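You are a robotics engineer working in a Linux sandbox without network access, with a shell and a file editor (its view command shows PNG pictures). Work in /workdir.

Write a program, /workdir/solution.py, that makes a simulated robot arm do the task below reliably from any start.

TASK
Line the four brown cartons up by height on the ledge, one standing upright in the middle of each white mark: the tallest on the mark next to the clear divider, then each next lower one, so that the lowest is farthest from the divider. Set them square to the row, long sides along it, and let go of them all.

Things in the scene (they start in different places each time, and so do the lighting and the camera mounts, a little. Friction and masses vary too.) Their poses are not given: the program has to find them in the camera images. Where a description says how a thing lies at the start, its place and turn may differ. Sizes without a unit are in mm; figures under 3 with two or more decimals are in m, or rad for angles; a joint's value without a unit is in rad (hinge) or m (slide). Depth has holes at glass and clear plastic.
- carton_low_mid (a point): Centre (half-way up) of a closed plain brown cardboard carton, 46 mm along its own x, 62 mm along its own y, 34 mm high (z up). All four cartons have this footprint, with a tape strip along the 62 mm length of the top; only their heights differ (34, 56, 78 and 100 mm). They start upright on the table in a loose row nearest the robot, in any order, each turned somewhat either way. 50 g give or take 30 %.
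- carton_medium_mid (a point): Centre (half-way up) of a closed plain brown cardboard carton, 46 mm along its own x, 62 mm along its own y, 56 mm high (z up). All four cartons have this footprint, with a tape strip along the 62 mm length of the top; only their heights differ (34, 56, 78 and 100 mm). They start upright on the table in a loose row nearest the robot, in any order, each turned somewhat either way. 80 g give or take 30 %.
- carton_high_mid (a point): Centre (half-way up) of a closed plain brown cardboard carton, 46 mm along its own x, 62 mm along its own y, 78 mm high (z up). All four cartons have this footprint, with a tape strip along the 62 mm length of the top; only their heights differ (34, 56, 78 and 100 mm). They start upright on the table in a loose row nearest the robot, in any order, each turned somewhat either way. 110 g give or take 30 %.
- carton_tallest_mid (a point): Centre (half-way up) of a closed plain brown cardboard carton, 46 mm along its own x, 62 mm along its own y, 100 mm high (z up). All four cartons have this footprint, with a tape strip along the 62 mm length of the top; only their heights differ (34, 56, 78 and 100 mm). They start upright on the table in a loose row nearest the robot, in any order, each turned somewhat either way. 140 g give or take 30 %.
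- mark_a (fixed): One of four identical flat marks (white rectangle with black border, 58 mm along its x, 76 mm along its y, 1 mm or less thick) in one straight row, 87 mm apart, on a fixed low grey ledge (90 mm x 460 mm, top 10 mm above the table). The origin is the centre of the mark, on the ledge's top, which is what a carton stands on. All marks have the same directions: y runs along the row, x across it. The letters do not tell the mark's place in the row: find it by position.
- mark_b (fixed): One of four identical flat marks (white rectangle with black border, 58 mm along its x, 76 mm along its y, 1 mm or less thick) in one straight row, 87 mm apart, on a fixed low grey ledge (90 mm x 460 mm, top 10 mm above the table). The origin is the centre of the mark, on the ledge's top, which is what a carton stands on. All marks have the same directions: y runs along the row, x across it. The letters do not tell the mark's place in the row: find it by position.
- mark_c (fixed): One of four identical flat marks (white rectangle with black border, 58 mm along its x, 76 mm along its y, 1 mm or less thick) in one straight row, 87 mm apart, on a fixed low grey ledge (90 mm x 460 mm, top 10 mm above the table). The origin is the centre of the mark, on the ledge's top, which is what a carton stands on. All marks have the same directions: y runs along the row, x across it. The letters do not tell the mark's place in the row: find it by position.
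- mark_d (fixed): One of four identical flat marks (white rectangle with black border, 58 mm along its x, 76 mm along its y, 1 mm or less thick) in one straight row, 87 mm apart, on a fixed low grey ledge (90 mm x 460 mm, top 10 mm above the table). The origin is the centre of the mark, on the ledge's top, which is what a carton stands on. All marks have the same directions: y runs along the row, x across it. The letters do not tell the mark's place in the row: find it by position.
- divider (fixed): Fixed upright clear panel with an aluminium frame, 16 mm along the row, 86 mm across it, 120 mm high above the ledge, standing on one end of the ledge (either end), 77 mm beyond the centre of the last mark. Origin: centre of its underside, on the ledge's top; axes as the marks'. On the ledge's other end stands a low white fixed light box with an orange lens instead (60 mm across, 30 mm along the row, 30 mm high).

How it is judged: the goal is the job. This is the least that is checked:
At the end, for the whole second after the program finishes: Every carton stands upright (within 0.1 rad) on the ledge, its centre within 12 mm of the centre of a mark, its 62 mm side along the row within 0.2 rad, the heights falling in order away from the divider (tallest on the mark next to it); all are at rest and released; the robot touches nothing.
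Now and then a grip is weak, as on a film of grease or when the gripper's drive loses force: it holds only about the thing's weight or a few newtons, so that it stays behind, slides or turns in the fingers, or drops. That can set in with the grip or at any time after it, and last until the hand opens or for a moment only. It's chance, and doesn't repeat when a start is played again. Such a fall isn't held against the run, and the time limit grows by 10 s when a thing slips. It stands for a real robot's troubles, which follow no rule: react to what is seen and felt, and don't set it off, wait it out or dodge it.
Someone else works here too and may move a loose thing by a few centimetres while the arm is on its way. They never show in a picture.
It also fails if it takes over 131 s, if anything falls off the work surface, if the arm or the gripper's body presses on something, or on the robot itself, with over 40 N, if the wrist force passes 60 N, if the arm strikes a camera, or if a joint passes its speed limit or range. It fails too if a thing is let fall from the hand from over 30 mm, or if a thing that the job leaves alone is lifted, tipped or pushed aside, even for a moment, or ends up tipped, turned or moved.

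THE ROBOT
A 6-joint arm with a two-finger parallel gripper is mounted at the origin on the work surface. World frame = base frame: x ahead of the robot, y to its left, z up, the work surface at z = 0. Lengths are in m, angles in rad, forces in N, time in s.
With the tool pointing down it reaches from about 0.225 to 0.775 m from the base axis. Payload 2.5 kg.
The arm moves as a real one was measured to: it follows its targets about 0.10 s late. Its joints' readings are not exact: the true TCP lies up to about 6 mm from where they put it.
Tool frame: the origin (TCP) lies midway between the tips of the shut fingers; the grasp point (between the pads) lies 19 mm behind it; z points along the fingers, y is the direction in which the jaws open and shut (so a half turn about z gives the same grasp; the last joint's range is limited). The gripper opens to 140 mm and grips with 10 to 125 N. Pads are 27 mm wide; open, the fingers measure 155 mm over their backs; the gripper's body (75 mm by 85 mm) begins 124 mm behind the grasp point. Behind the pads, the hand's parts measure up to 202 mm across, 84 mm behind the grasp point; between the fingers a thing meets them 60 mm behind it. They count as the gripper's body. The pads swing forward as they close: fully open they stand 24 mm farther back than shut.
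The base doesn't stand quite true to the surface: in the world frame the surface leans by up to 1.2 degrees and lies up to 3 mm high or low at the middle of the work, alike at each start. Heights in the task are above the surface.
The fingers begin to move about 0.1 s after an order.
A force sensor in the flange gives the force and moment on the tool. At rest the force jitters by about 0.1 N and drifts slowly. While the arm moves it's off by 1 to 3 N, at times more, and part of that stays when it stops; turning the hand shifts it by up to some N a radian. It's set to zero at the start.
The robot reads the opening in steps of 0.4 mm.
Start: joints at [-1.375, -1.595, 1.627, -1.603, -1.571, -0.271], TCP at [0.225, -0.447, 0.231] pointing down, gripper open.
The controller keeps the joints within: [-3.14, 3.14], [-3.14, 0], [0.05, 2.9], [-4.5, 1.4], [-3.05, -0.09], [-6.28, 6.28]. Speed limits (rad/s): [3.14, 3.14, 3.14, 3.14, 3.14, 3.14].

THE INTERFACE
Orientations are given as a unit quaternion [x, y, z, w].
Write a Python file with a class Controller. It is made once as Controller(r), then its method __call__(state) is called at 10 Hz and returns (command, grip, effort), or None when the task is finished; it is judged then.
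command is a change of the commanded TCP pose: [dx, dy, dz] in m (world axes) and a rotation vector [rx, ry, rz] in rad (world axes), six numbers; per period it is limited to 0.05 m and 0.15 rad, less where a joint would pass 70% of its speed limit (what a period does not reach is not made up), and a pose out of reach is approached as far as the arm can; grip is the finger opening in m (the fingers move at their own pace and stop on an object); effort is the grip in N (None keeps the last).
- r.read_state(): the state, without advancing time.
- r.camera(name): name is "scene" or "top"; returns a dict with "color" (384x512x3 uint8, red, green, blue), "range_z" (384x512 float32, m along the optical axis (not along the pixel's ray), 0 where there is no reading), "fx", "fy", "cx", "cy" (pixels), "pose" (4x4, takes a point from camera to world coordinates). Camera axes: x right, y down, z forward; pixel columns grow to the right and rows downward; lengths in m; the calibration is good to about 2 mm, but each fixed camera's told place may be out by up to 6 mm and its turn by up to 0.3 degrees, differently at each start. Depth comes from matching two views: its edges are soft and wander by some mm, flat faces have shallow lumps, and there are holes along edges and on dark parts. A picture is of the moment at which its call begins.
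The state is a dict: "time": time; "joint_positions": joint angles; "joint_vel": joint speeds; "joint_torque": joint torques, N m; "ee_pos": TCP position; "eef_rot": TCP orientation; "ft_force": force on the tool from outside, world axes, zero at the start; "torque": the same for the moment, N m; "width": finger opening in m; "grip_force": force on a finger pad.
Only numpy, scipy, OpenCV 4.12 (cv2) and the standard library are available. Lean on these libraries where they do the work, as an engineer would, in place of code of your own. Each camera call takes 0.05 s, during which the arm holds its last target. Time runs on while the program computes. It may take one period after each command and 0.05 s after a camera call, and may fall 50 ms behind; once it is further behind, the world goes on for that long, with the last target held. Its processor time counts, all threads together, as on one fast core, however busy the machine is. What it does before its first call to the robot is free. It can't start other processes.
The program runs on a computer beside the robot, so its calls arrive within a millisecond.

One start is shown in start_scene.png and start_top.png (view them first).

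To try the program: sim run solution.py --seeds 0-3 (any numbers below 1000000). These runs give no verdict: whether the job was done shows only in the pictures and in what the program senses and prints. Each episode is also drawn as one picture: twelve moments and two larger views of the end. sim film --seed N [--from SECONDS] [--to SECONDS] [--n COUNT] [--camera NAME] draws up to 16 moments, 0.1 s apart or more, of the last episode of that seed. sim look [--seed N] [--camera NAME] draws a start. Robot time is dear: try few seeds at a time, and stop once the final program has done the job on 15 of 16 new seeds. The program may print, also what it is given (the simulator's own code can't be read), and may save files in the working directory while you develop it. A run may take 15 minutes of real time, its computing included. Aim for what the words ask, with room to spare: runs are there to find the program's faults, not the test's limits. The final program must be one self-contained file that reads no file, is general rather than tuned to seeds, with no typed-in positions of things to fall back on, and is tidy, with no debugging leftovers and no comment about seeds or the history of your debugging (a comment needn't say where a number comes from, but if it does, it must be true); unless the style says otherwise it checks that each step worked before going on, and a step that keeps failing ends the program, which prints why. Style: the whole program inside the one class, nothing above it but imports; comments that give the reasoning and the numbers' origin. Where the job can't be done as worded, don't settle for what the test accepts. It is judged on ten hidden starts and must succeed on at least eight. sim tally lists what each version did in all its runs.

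View /workdir/start_scene.png

View /workdir/start_top.png

```bash
cd /workdir; ls -la; sim --help; sim run --help; sim film --help; sim look --help; nproc; python3 -V
```

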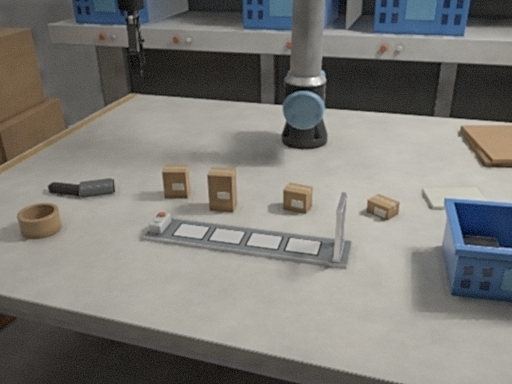

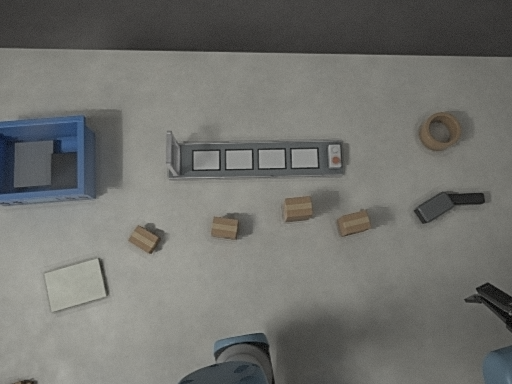

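```text
total 520
drwxr-xr-x  3 agent agent   4096 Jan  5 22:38 .
drwxr-xr-x 23 root  root    4096 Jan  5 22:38 ..
drwxr-xr-x  2 agent agent   4096 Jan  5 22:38 pics
-rw-r--r--  1 agent agent 268761 Jan  1  1970 start_scene.png
-rw-r--r--  1 agent agent 248899 Jan  1  1970 start_top.png
usage: sim [-h] {run,look,film,tally} ...

positional arguments:
  {run,look,film,tally}

options:
  -h, --help            show this help message and exit
usage: sim run [-h] [--seeds SEEDS] [--film] program

positional arguments:
  program

options:
  -h, --help     show this help message and exit
  --seeds SEEDS
  --film
usage: sim film [-h] [--seed SEED] [--from START] [--to STOP] [--n N]
                [--camera CAMERA]

options:
  -h, --help       show this help message and exit
  --seed SEED
  --from START
  --to STOP
  --n N
  --camera CAMERA
usage: sim look [-h] [--seed SEED] [--camera CAMERA]

options:
  -h, --help       show this help message and exit
  --seed SEED
  --camera CAMERA
4
Python 3.13.15
```

```bash
cd /workdir; mkdir -p data; cat > probe.py <<'E'
import numpy as np, pickle, time, os
class Controller:
    def __init__(s,r): s.r=r
    def __call__(s,st):
        d={'st':st,'top':[s.r.camera('top') for _ in range(3)],'scene':[s.r.camera('scene') for _ in range(3)]}
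        n='/workdir/data/p_%d.pkl'%int(abs(d['top'][0]['pose'][0,3])*1e6)
        pickle.dump(d,open(n,'wb')); print(n); 
        np.set_printoptions(precision=4,suppress=True)
        print(st)
        for c in('top','scene'): print({k:v for k,v in d[c][0].items() if k not in('color','range_z')})
        return None
E
sim run probe.py --seeds 0-7; ls data pics; python3 -c "import cv2,scipy,matplotlib"
```

```text
seed 0: ran (1.6 s)
  peaks (forces smoothed over 0.04 s; joint_speed as a share of its limit): {'wrist_N': 0.03, 'joint_speed': 0.0}
  printed:
    /workdir/data/p_286707.pkl
    {'time': 0.0, 'joint_positions': array([-1.3753, -1.5945,  1.6272, -1.6035, -1.5708, -0.2713]), 'joint_vel': array([ 0.0018, -0.0006, -0.0031, -0.0012, -0.0025, -0.0002]), 'joint_torque': array([ -0.1261, -22.5854, -23.7161,  -2.6829,  -0.0311,   0.013 ]), 'ee_pos': array([ 0.225 , -0.4465,  0.2312]), 'eef_rot': array([ 0.8515, -0.5244, -0.    , -0.    ]), 'ft_force': array([0., 0., 0.]), 'torque': array([-0.0001, -0.0009,  0.0006]), 'grip_force': 0.0, 'width': 0.13986}
    {'fx': 457.65174317666674, 'fy': 457.65174317666674, 'cx': 256.3526127897192, 'cy': 188.41438685856005, 'pose': array([[-0.0257, -0.9762,  0.2155,  0.2867],
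           [-0.9997,  0.0253, -0.0045, -0.0148],
           [-0.001 , -0.2155, -0.9765,  1.1814],
           [ 0.    ,  0.    ,  0.    ,  1.    ]])}
    {'fx': 521.9797657693425, 'fy': 521.9797657693425, 'cx': 249.69944598009616, 'cy': 193.75246632336197, 'pose': array([[-0.3426,  0.4611, -0.8185,  1.5591],
           [ 0.9395,  0.1712, -0.2967,  0.3739],
           [ 0.0033, -0.8707, -0.4919,  0.6847],
           [ 0.    ,  0.    ,  0.    ,  1.    ]])}
seed 1: ran (1.6 s)
  peaks (forces smoothed over 0.04 s; joint_speed as a share of its limit): {'wrist_N': 0.03, 'joint_speed': 0.0}
  printed:
    /workdir/data/p_269000.pkl
    {'time': 0.0, 'joint_positions': array([-1.3753, -1.5945,  1.6272, -1.6035, -1.5708, -0.2713]), 'joint_vel': array([ 0.    ,  0.0006, -0.0027, -0.0003,  0.0025,  0.0021]), 'joint_torque': array([ -0.119 , -22.6279, -23.7001,  -2.6781,   0.0047,   0.0302]), 'ee_pos': array([ 0.225 , -0.4465,  0.2312]), 'eef_rot': array([ 0.8515, -0.5244,  0.    ,  0.    ]), 'ft_force': array([0., 0., 0.]), 'torque': array([0.0107, 0.0071, 0.004 ]), 'grip_force': 0.0, 'width': 0.13986}
    {'fx': 457.65174317666674, 'fy': 457.65174317666674, 'cx': 256.3526127897192, 'cy': 188.41438685856005, 'pose': array([[-0.0402, -0.9739,  0.2233,  0.269 ],
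           [-0.9992,  0.0411, -0.0007, -0.0042],
           [-0.0085, -0.2231, -0.9747,  1.2023],
           [ 0.    ,  0.    ,  0.    ,  1.    ]])}
    {'fx': 521.9797657693425, 'fy': 521.9797657693425, 'cx': 249.69944598009616, 'cy': 193.75246632336197, 'pose': array([[-0.3187,  0.4507, -0.8338,  1.5623],
           [ 0.9479,  0.155 , -0.2785,  0.3524],
           [ 0.0037, -0.8791, -0.4766,  0.6463],
           [ 0.    ,  0.    ,  0.    ,  1.    ]])}
seed 2: ran (1.6 s)
  peaks (forces smoothed over 0.04 s; joint_speed as a share of its limit): {'wrist_N': 0.03, 'joint_speed': 0.0}
  printed:
    /workdir/data/p_280377.pkl
    {'time': 0.0, 'joint_positions': array([-1.3753, -1.5945,  1.6272, -1.6035, -1.5708, -0.2713]), 'joint_vel': array([-0.0003, -0.001 ,  0.0012,  0.0008,  0.0012, -0.0021]), 'joint_torque': array([ -0.1259, -22.6564, -23.7174,  -2.6836,  -0.0282,  -0.0232]), 'ee_pos': array([ 0.225 , -0.4465,  0.2312]), 'eef_rot': array([ 0.8515, -0.5244, -0.    ,  0.    ]), 'ft_force': array([0., 0., 0.]), 'torque': array([-0.0002,  0.0016,  0.0012]), 'grip_force': 0.0, 'width': 0.13986}
    {'fx': 457.65174317666674, 'fy': 457.65174317666674, 'cx': 256.3526127897192, 'cy': 188.41438685856005, 'pose': array([[-0.1059, -0.97  ,  0.2188,  0.2804],
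           [-0.9944,  0.1027, -0.026 ,  0.0128],
           [ 0.0028, -0.2203, -0.9754,  1.2077],
           [ 0.    ,  0.    ,  0.    ,  1.    ]])}
    {'fx': 521.9797657693425, 'fy': 521.9797657693425, 'cx': 249.69944598009616, 'cy': 193.75246632336197, 'pose': array([[-0.3429,  0.4633, -0.8172,  1.5785],
           [ 0.939 ,  0.1453, -0.3117,  0.38  ],
           [-0.0257, -0.8742, -0.4848,  0.6706],
           [ 0.    ,  0.    ,  0.    ,  1.    ]])}
seed 3: ran (1.6 s)
  peaks (forces smoothed over 0.04 s; joint_speed as a share of its limit): {'wrist_N': 0.03, 'joint_speed': 0.0}
  printed:
    /workdir/data/p_293398.pkl
    {'time': 0.0, 'joint_positions': array([-1.3753, -1.5945,  1.6272, -1.6035, -1.5708, -0.2713]), 'joint_vel': array([-0.0008,  0.0015, -0.0002,  0.0013, -0.0009, -0.0015]), 'joint_torque': array([ -0.1531, -22.7044, -23.7247,  -2.6472,  -0.0129,  -0.0046]), 'ee_pos': array([ 0.225 , -0.4465,  0.2312]), 'eef_rot': array([ 0.8515, -0.5244,  0.    , -0.    ]), 'ft_force': array([0., 0., 0.]), 'torque': array([-0.0084,  0.0013,  0.0064]), 'grip_force': 0.0, 'width': 0.13986}
    {'fx': 457.65174317666674, 'fy': 457.65174317666674, 'cx': 256.3526127897192, 'cy': 188.41438685856005, 'pose': array([[ 0.0231, -0.9817,  0.1891,  0.2934],
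           [-0.9997, -0.0218,  0.0088, -0.004 ],
           [-0.0045, -0.1892, -0.9819,  1.2087],
           [ 0.    ,  0.    ,  0.    ,  1.    ]])}
    {'fx': 521.9797657693425, 'fy': 521.9797657693425, 'cx': 249.69944598009616, 'cy': 193.75246632336197, 'pose': array([[-0.338 ,  0.4624, -0.8197,  1.5778],
           [ 0.9411,  0.1551, -0.3006,  0.3646],
           [-0.0119, -0.873 , -0.4876,  0.6719],
           [ 0.    ,  0.    ,  0.    ,  1.    ]])}
seed 4: ran (1.6 s)
  peaks (forces smoothed over 0.04 s; joint_speed as a share of its limit): {'wrist_N': 0.03, 'joint_speed': 0.0}
  printed:
    /workdir/data/p_270023.pkl
    {'time': 0.0, 'joint_positions': array([-1.3753, -1.5945,  1.6272, -1.6035, -1.5708, -0.2713]), 'joint_vel': array([ 0.0002,  0.0008, -0.0012, -0.0013, -0.0015,  0.0004]), 'joint_torque': array([ -0.1316, -22.6815, -23.7248,  -2.6707,  -0.0571,  -0.0176]), 'ee_pos': array([ 0.225 , -0.4465,  0.2312]), 'eef_rot': array([ 0.8515, -0.5244, -0.    , -0.    ]), 'ft_force': array([0., 0., 0.]), 'torque': array([ 0.0015, -0.0028,  0.0131]), 'grip_force': 0.0, 'width': 0.13986}
    {'fx': 457.65174317666674, 'fy': 457.65174317666674, 'cx': 256.3526127897192, 'cy': 188.41438685856005, 'pose': array([[ 0.088 , -0.9706,  0.2241,  0.27  ],
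           [-0.9961, -0.0871,  0.0139, -0.0173],
           [ 0.006 , -0.2244, -0.9745,  1.2057],
           [ 0.    ,  0.    ,  0.    ,  1.    ]])}
    {'fx': 521.9797657693425, 'fy': 521.9797657693425, 'cx': 249.69944598009616, 'cy': 193.75246632336197, 'pose': array([[-0.3293,  0.4482, -0.8311,  1.5753],
           [ 0.9442,  0.1448, -0.296 ,  0.3897],
           [-0.0123, -0.8821, -0.4708,  0.6715],
           [ 0.    ,  0.    ,  0.    ,  1.    ]])}
seed 5: ran (1.6 s)
  peaks (forces smoothed over 0.04 s; joint_speed as a share of its limit): {'wrist_N': 0.03, 'joint_speed': 0.0}
  printed:
    /workdir/data/p_279038.pkl
    {'time': 0.0, 'joint_positions': array([-1.3753, -1.5945,  1.6272, -1.6035, -1.5708, -0.2713]), 'joint_vel': array([ 0.0012,  0.0029, -0.0017, -0.0025,  0.0005, -0.0002]), 'joint_torque': array([ -0.1284, -22.7409, -23.7573,  -2.6558,  -0.0658,   0.0152]), 'ee_pos': array([ 0.225 , -0.4465,  0.2312]), 'eef_rot': array([ 0.8515, -0.5244,  0.    ,  0.    ]), 'ft_force': array([0., 0., 0.]), 'torque': array([-0.0126, -0.0044, -0.0011]), 'grip_force': 0.0, 'width': 0.13986}
    {'fx': 457.65174317666674, 'fy': 457.65174317666674, 'cx': 256.3526127897192, 'cy': 188.41438685856005, 'pose': array([[-0.1084, -0.9713,  0.2116,  0.279 ],
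           [-0.9941,  0.1065, -0.0206,  0.0076],
           [-0.0025, -0.2126, -0.9771,  1.1934],
           [ 0.    ,  0.    ,  0.    ,  1.    ]])}
    {'fx': 521.9797657693425, 'fy': 521.9797657693425, 'cx': 249.69944598009616, 'cy': 193.75246632336197, 'pose': array([[-0.3524,  0.4445, -0.8236,  1.5656],
           [ 0.9357,  0.1816, -0.3024,  0.3617],
           [ 0.0152, -0.8772, -0.4799,  0.6706],
           [ 0.    ,  0.    ,  0.    ,  1.    ]])}
seed 6: ran (1.6 s)
  peaks (forces smoothed over 0.04 s; joint_speed as a share of its limit): {'wrist_N': 0.03, 'joint_speed': 0.0}
  printed:
    /workdir/data/p_306180.pkl
    {'time': 0.0, 'joint_positions': array([-1.3753, -1.5945,  1.6272, -1.6035, -1.5708, -0.2713]), 'joint_vel': array([-0.0009,  0.0024, -0.0003, -0.0015, -0.0012,  0.0006]), 'joint_torque': array([ -0.1417, -22.685 , -23.7195,  -2.6404,   0.0028,   0.0146]), 'ee_pos': array([ 0.225 , -0.4465,  0.2312]), 'eef_rot': array([ 0.8515, -0.5244, -0.    ,  0.    ]), 'ft_force': array([0., 0., 0.]), 'torque': array([ 0.0016, -0.0084,  0.0058]), 'grip_force': 0.0, 'width': 0.13986}
    {'fx': 457.65174317666674, 'fy': 457.65174317666674, 'cx': 256.3526127897192, 'cy': 188.41438685856005, 'pose': array([[ 0.0125, -0.9798,  0.1998,  0.3062],
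           [-0.9999, -0.0133, -0.0026, -0.0183],
           [ 0.0052, -0.1997, -0.9798,  1.1961],
           [ 0.    ,  0.    ,  0.    ,  1.    ]])}
    {'fx': 521.9797657693425, 'fy': 521.9797657693425, 'cx': 249.69944598009616, 'cy': 193.75246632336197, 'pose': array([[-0.331 ,  0.4627, -0.8224,  1.5608],
           [ 0.9436,  0.1599, -0.2899,  0.3681],
           [-0.0027, -0.872 , -0.4896,  0.6772],
           [ 0.    ,  0.    ,  0.    ,  1.    ]])}
seed 7: ran (1.6 s)
  peaks (forces smoothed over 0.04 s; joint_speed as a share of its limit): {'wrist_N': 0.03, 'joint_speed': 0.0}
  printed:
    /workdir/data/p_265950.pkl
    {'time': 0.0, 'joint_positions': array([-1.3753, -1.5945,  1.6272, -1.6035, -1.5708, -0.2713]), 'joint_vel': array([-0.0005,  0.0003, -0.0003,  0.0001,  0.0018, -0.0017]), 'joint_torque': array([ -0.1324, -22.6484, -23.7458,  -2.6095,  -0.053 ,  -0.045 ]), 'ee_pos': array([ 0.225 , -0.4465,  0.2312]), 'eef_rot': array([ 0.8515, -0.5244,  0.    ,  0.    ]), 'ft_force': array([0., 0., 0.]), 'torque': array([ 0.0099, -0.0035, -0.0092]), 'grip_force': 0.0, 'width': 0.13986}
    {'fx': 457.65174317666674, 'fy': 457.65174317666674, 'cx': 256.3526127897192, 'cy': 188.41438685856005, 'pose': array([[ 0.109 , -0.9676,  0.2279,  0.266 ],
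           [-0.994 , -0.1083,  0.0156, -0.0136],
           [ 0.0095, -0.2282, -0.9736,  1.1863],
           [ 0.    ,  0.    ,  0.    ,  1.    ]])}
    {'fx': 521.9797657693425, 'fy': 521.9797657693425, 'cx': 249.69944598009616, 'cy': 193.75246632336197, 'pose': array([[-0.329 ,  0.4551, -0.8274,  1.5537],
           [ 0.9439,  0.1331, -0.3021,  0.3567],
           [-0.0273, -0.8804, -0.4734,  0.6456],
           [ 0.    ,  0.    ,  0.    ,  1.    ]])}
8 run
data:
p_265950.pkl
p_269000.pkl
p_270023.pkl
p_279038.pkl
p_280377.pkl
p_286707.pkl
p_293398.pkl
p_306180.pkl

pics:
Traceback (most recent call last):
  File "<string>", line 1, in <module>
    import cv2,scipy,matplotlib
ModuleNotFoundError: No module named 'matplotlib'
```

```bash
cd /workdir; i=0; for n in 286707 269000 280377 293398 270023 279038 306180 265950; do [ -f data/p_$n.pkl ] && mv data/p_$n.pkl data/s$i.pkl; i=$((i+1)); done
cat > u.py <<'E'
import numpy as np,cv2,pickle
np.set_printoptions(precision=4,suppress=True,linewidth=160)
def load(i): return pickle.load(open(f'data/s{i}.pkl','rb'))
def cloud(c):
    v,u=np.mgrid[:384,:512]; z=c['range_z']
    p=np.stack([(u-c['cx'])/c['fx']*z,(v-c['cy'])/c['fy']*z,z],-1)
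    return p@c['pose'][:3,:3].T+c['pose'][:3,3]
def plane(c):
    P=cloud(c); m=(c['range_z']>0)&(abs(P[...,2])<.03)&(P[...,0]>.25)&(P[...,0]<.8)&(abs(P[...,1])<.45)
    p=P[m];A=np.c_[p[:,:2],np.ones(len(p))];k=np.ones(len(p),bool)
    for t in(.01,.005,.004,.004):
        w=np.linalg.lstsq(A[k],p[k,2],rcond=None)[0];k=abs(A@w-p[:,2])<t
    return w,(A@w-p[:,2])[k].std()
E
cat > v.py <<'E'
from u import *
T=[];S=[]
for i in range(8):
    d=load(i);T.append(d['top'][0]['color']);S.append(d['scene'][0]['color'])
    print(i,plane(d['top'][0]),plane(d['scene'][0]))
g=lambda L:np.vstack([np.hstack(L[:3]),np.hstack(L[3:6]),np.hstack(L[6:]+[L[0]*0])])[...,::-1]
cv2.imwrite('a.png',g(T));cv2.imwrite('b.png',g(S))
d=load(0);R=[]
for n,sl in(('top',np.s_[110:270,110:390]),('scene',np.s_[140:300,130:410])):
    c=d[n][0];P=cloud(c);w,_=plane(c);h=P[...,2]-P[...,:2]@w[:2]-w[2]
    im=cv2.applyColorMap(np.clip((h+.01)/.13*255,0,255).astype('u1'),cv2.COLORMAP_TURBO);im[c['range_z']==0]=0
    R.append(np.hstack([cv2.resize(x[sl],None,fx=3.5,fy=3.5,interpolation=0) for x in(c['color'][...,::-1],im)]))
    print(np.median(abs(d[n][0]['range_z']-d[n][1]['range_z'])[sl]),(d[n][0]['color']*1.-d[n][1]['color'])[sl].std())
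cv2.imwrite('c.png',np.vstack(R))
E
python3 v.py
```

View /workdir/a.png

View /workdir/b.png

View /workdir/c.png

```text
0 (array([ 0.0092,  0.0004, -0.0072]), np.float64(0.0020682193899549165)) (array([0.0053, 0.0019, 0.0067]), np.float64(0.0020927833731540476))
1 (array([ 0.0077,  0.0038, -0.0094]), np.float64(0.0020982349923646905)) (array([ 0.0111,  0.0007, -0.0074]), np.float64(0.0019951977672552595))
2 (array([ 0.0145, -0.001 ,  0.003 ]), np.float64(0.0020747975397025957)) (array([ 0.0091,  0.0015, -0.0096]), np.float64(0.0020570453901348966))
3 (array([ 0.0087, -0.0043,  0.0001]), np.float64(0.0020646277606231342)) (array([ 0.0067, -0.0032, -0.0057]), np.float64(0.002011765406207136))
4 (array([ 0.0088, -0.0009, -0.0113]), np.float64(0.002097341203034349)) (array([ 0.0013, -0.0013,  0.0031]), np.float64(0.0020215615282573843))
5 (array([ 0.0101, -0.0007, -0.0024]), np.float64(0.0020668005507428542)) (array([ 0.0039, -0.0052,  0.0048]), np.float64(0.0020471812282419144))
6 (array([ 0.0113, -0.0059, -0.0022]), np.float64(0.0020738213820110886)) (array([ 0.0106, -0.0028, -0.0043]), np.float64(0.0020144766118128407))
7 (array([ 0.0146, -0.0015, -0.0133]), np.float64(0.002072451910890722)) (array([ 0.008 , -0.0023,  0.0033]), np.float64(0.002015337670043488))
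0.0026146173 2.995945980438955
0.0037343502 2.723212122323822
```

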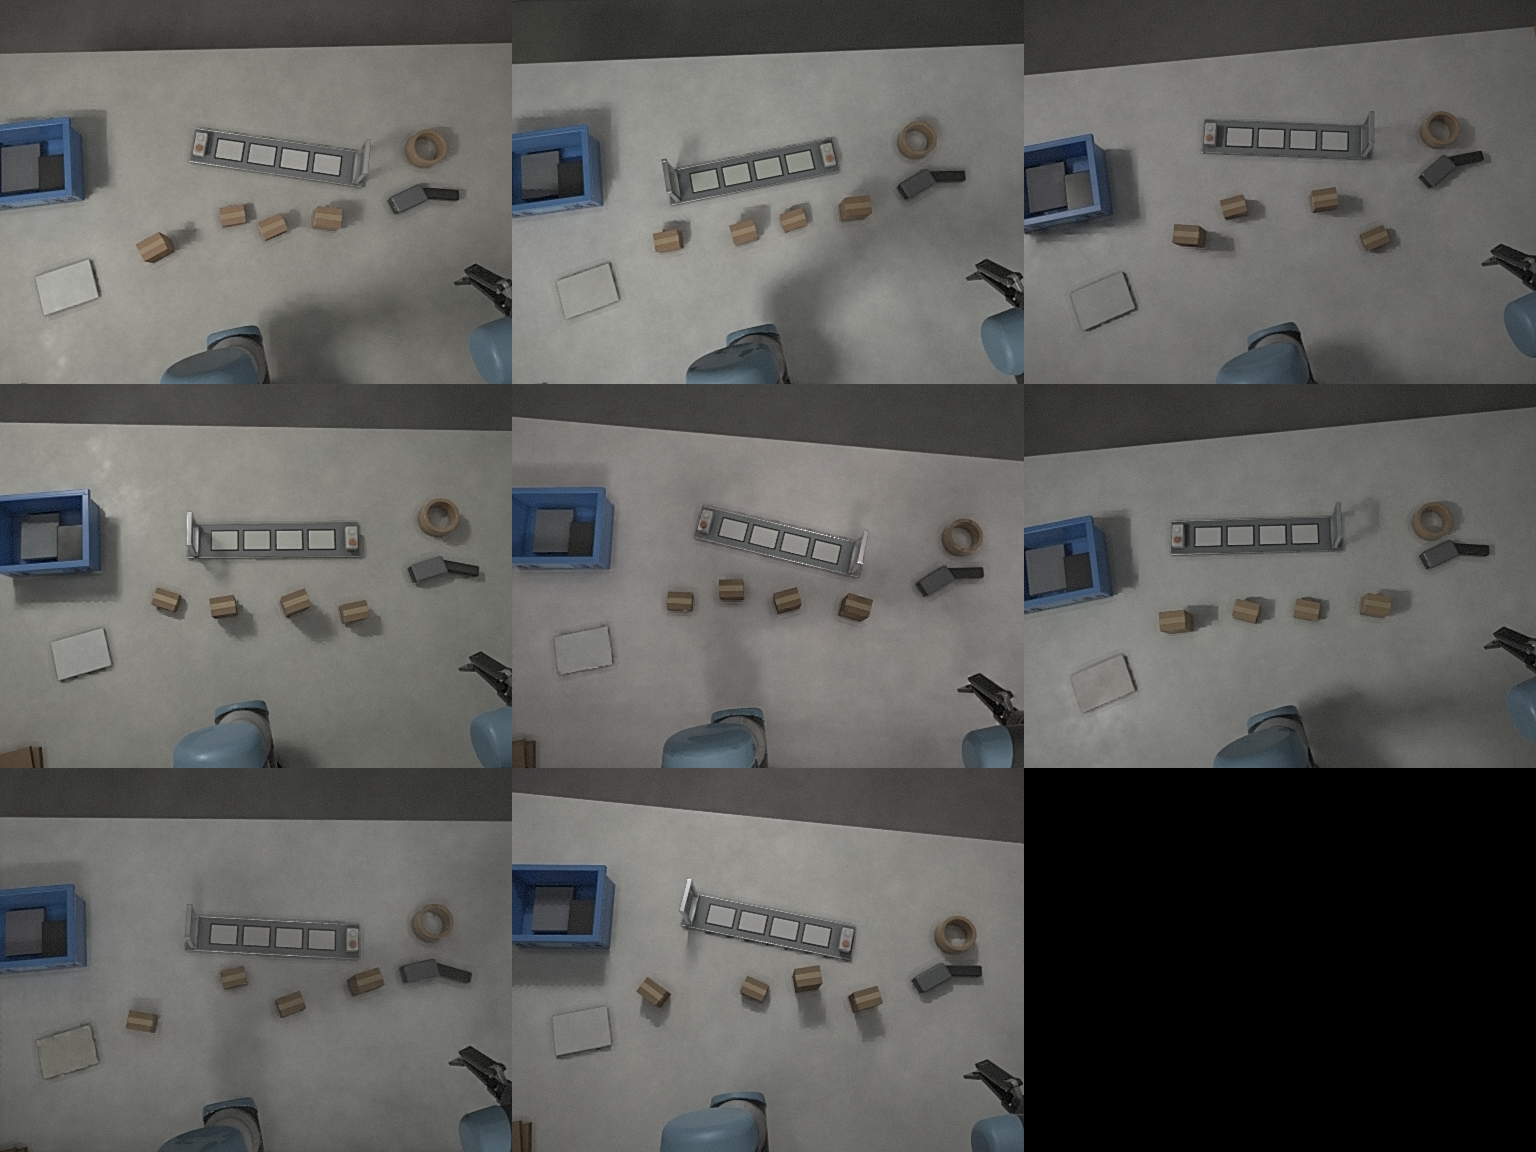

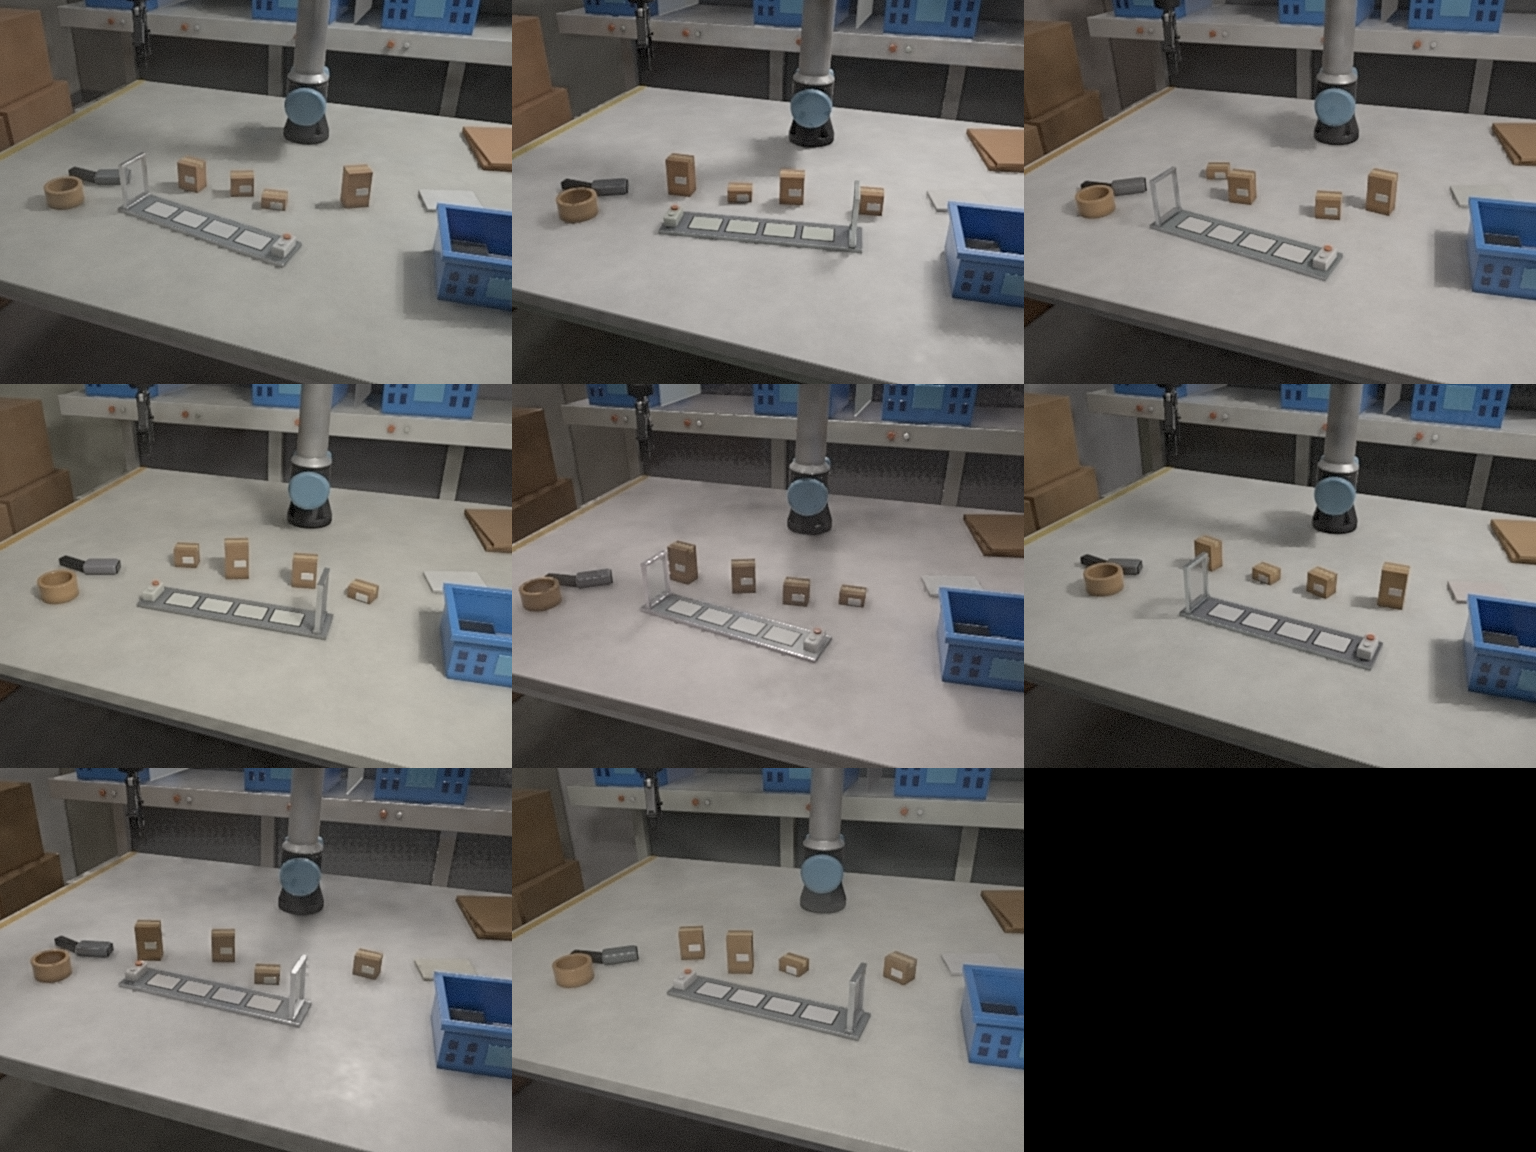

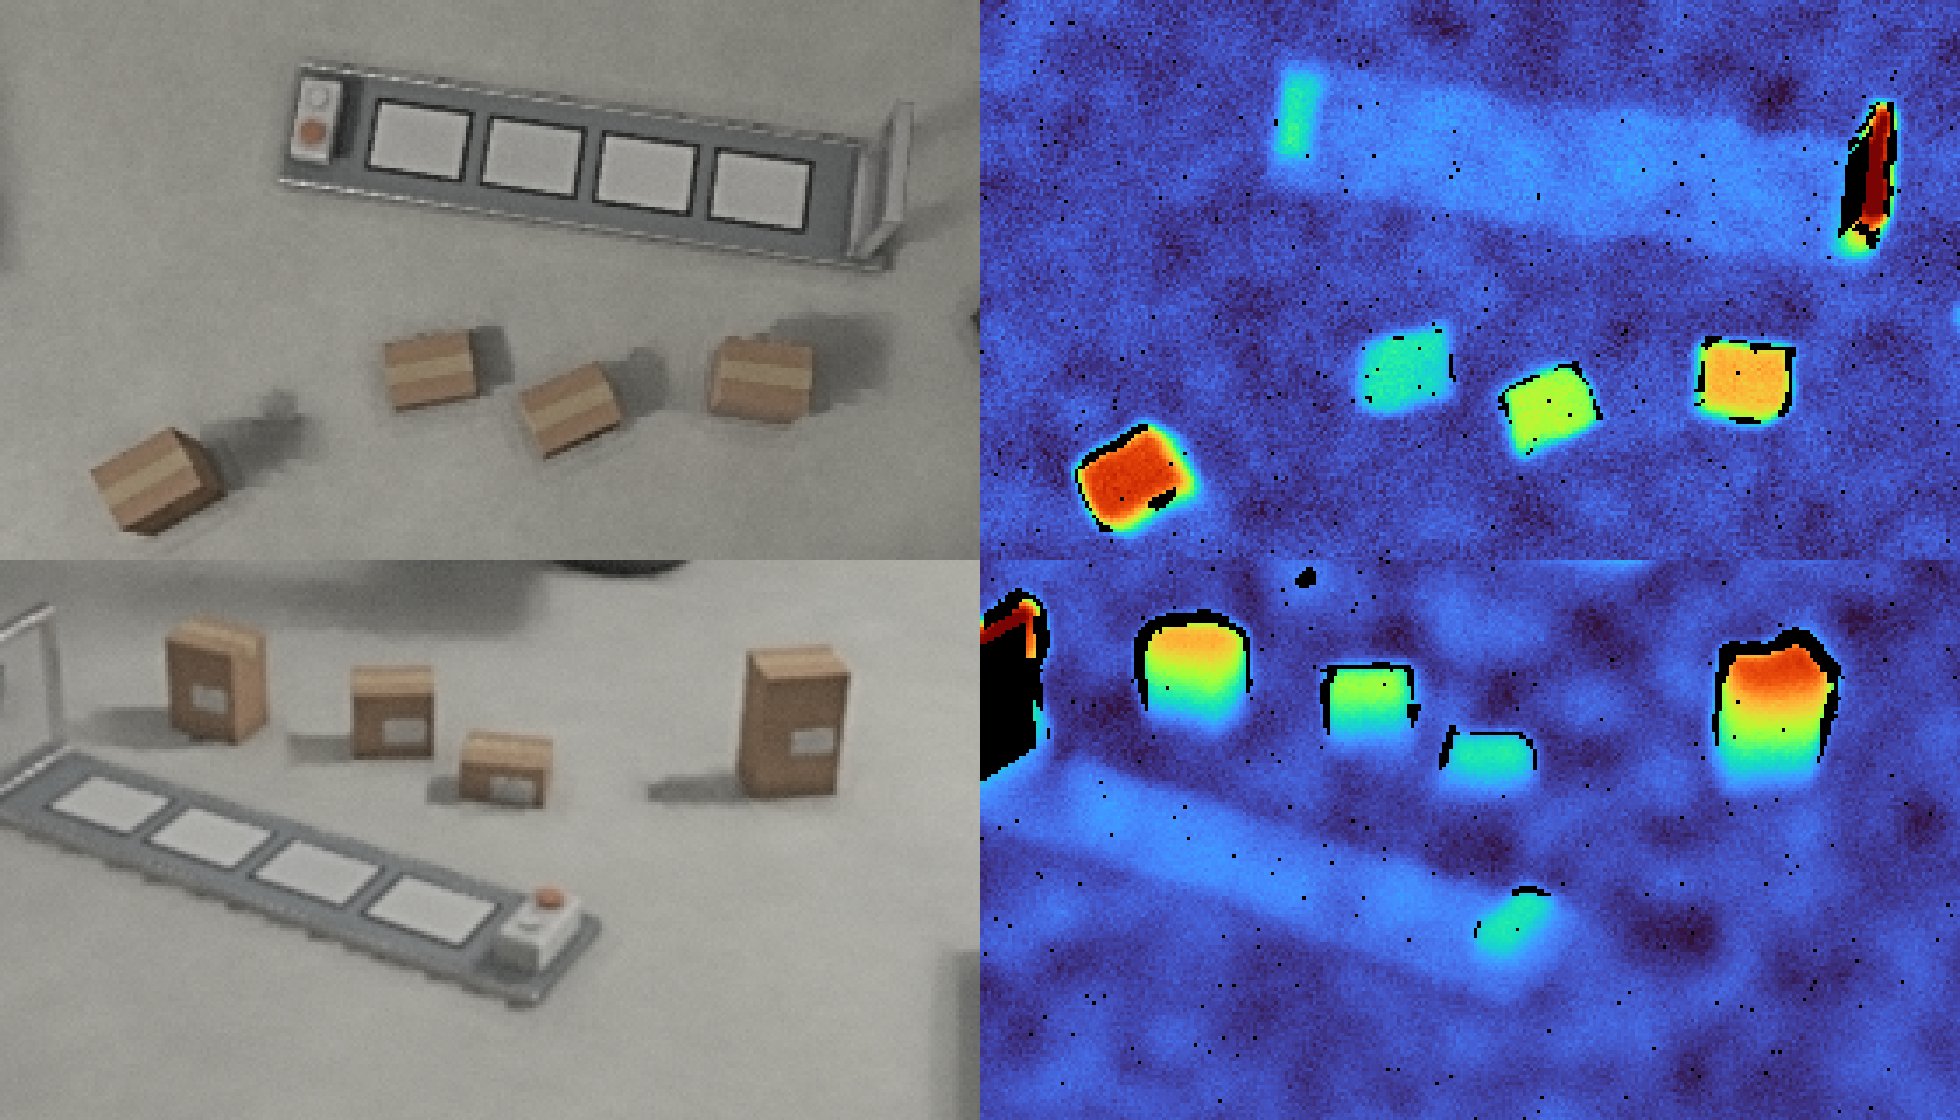

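```bash
cd /workdir; cat > v2.py <<'E'
from u import *
R=[]
for i in (1,4,6):
  d=load(i);row=[]
  for n,sl in(('top',np.s_[110:280,110:430]),('scene',np.s_[130:300,100:420])):
    c=d[n][0];P=cloud(c);w,_=plane(c);h=P[...,2]-P[...,:2]@w[:2]-w[2]
    m=(abs(h)<.004)&(P[...,0]>.3)&(P[...,0]<.8)&(abs(P[...,1])<.4)
    wh=np.median(c['color'][m],0);print(wh)
    f=c['color']/wh;b=(f[...,0]-f[...,2])/(f[...,0]+f[...,2]+.05)
    k=(h>.025)&(h<.11)&(P[...,0]>.35)&(P[...,0]<.55)&(abs(P[...,1])<.3)&(b>.1)
    print(n,np.percentile(b[k],[10,25,50,75,95]),np.percentile(f[k].max(1),[1,10,50]),b[m].std())
    row.append(cv2.resize(cv2.applyColorMap(np.clip((b[sl]+.1)/.6*255,0,255).astype('u1'),cv2.COLORMAP_TURBO),None,fx=3,fy=3,interpolation=0))
  R.append(np.hstack(row))
cv2.imwrite('c.png',np.vstack(R))
E
python3 v2.py
```

View /workdir/c.png

```text
[143. 143. 139.]
top [0.1314 0.1452 0.1615 0.1819 0.1937] [0.4895 0.6224 0.8252] 0.005126743774570693
[181. 178. 175.]
scene [0.1345 0.1631 0.2026 0.2322 0.2614] [0.4475 0.4862 0.5856] 0.012550523351022459
[130. 126. 123.]
top [0.1207 0.1298 0.1495 0.1685 0.1903] [0.3462 0.4615 0.6231] 0.0040412570053555835
[169. 163. 159.]
scene [0.1126 0.1301 0.1414 0.151  0.1659] [0.4497 0.497  0.5385] 0.0066419991718073106
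[117. 116. 114.]
top [0.1121 0.1215 0.1325 0.146  0.1688] [0.453  0.5726 0.6923] 0.0035744413592565007
[174. 170. 165.]
scene [0.1196 0.1406 0.1629 0.1899 0.2431] [0.4253 0.4598 0.5575] 0.008504968112283316
```

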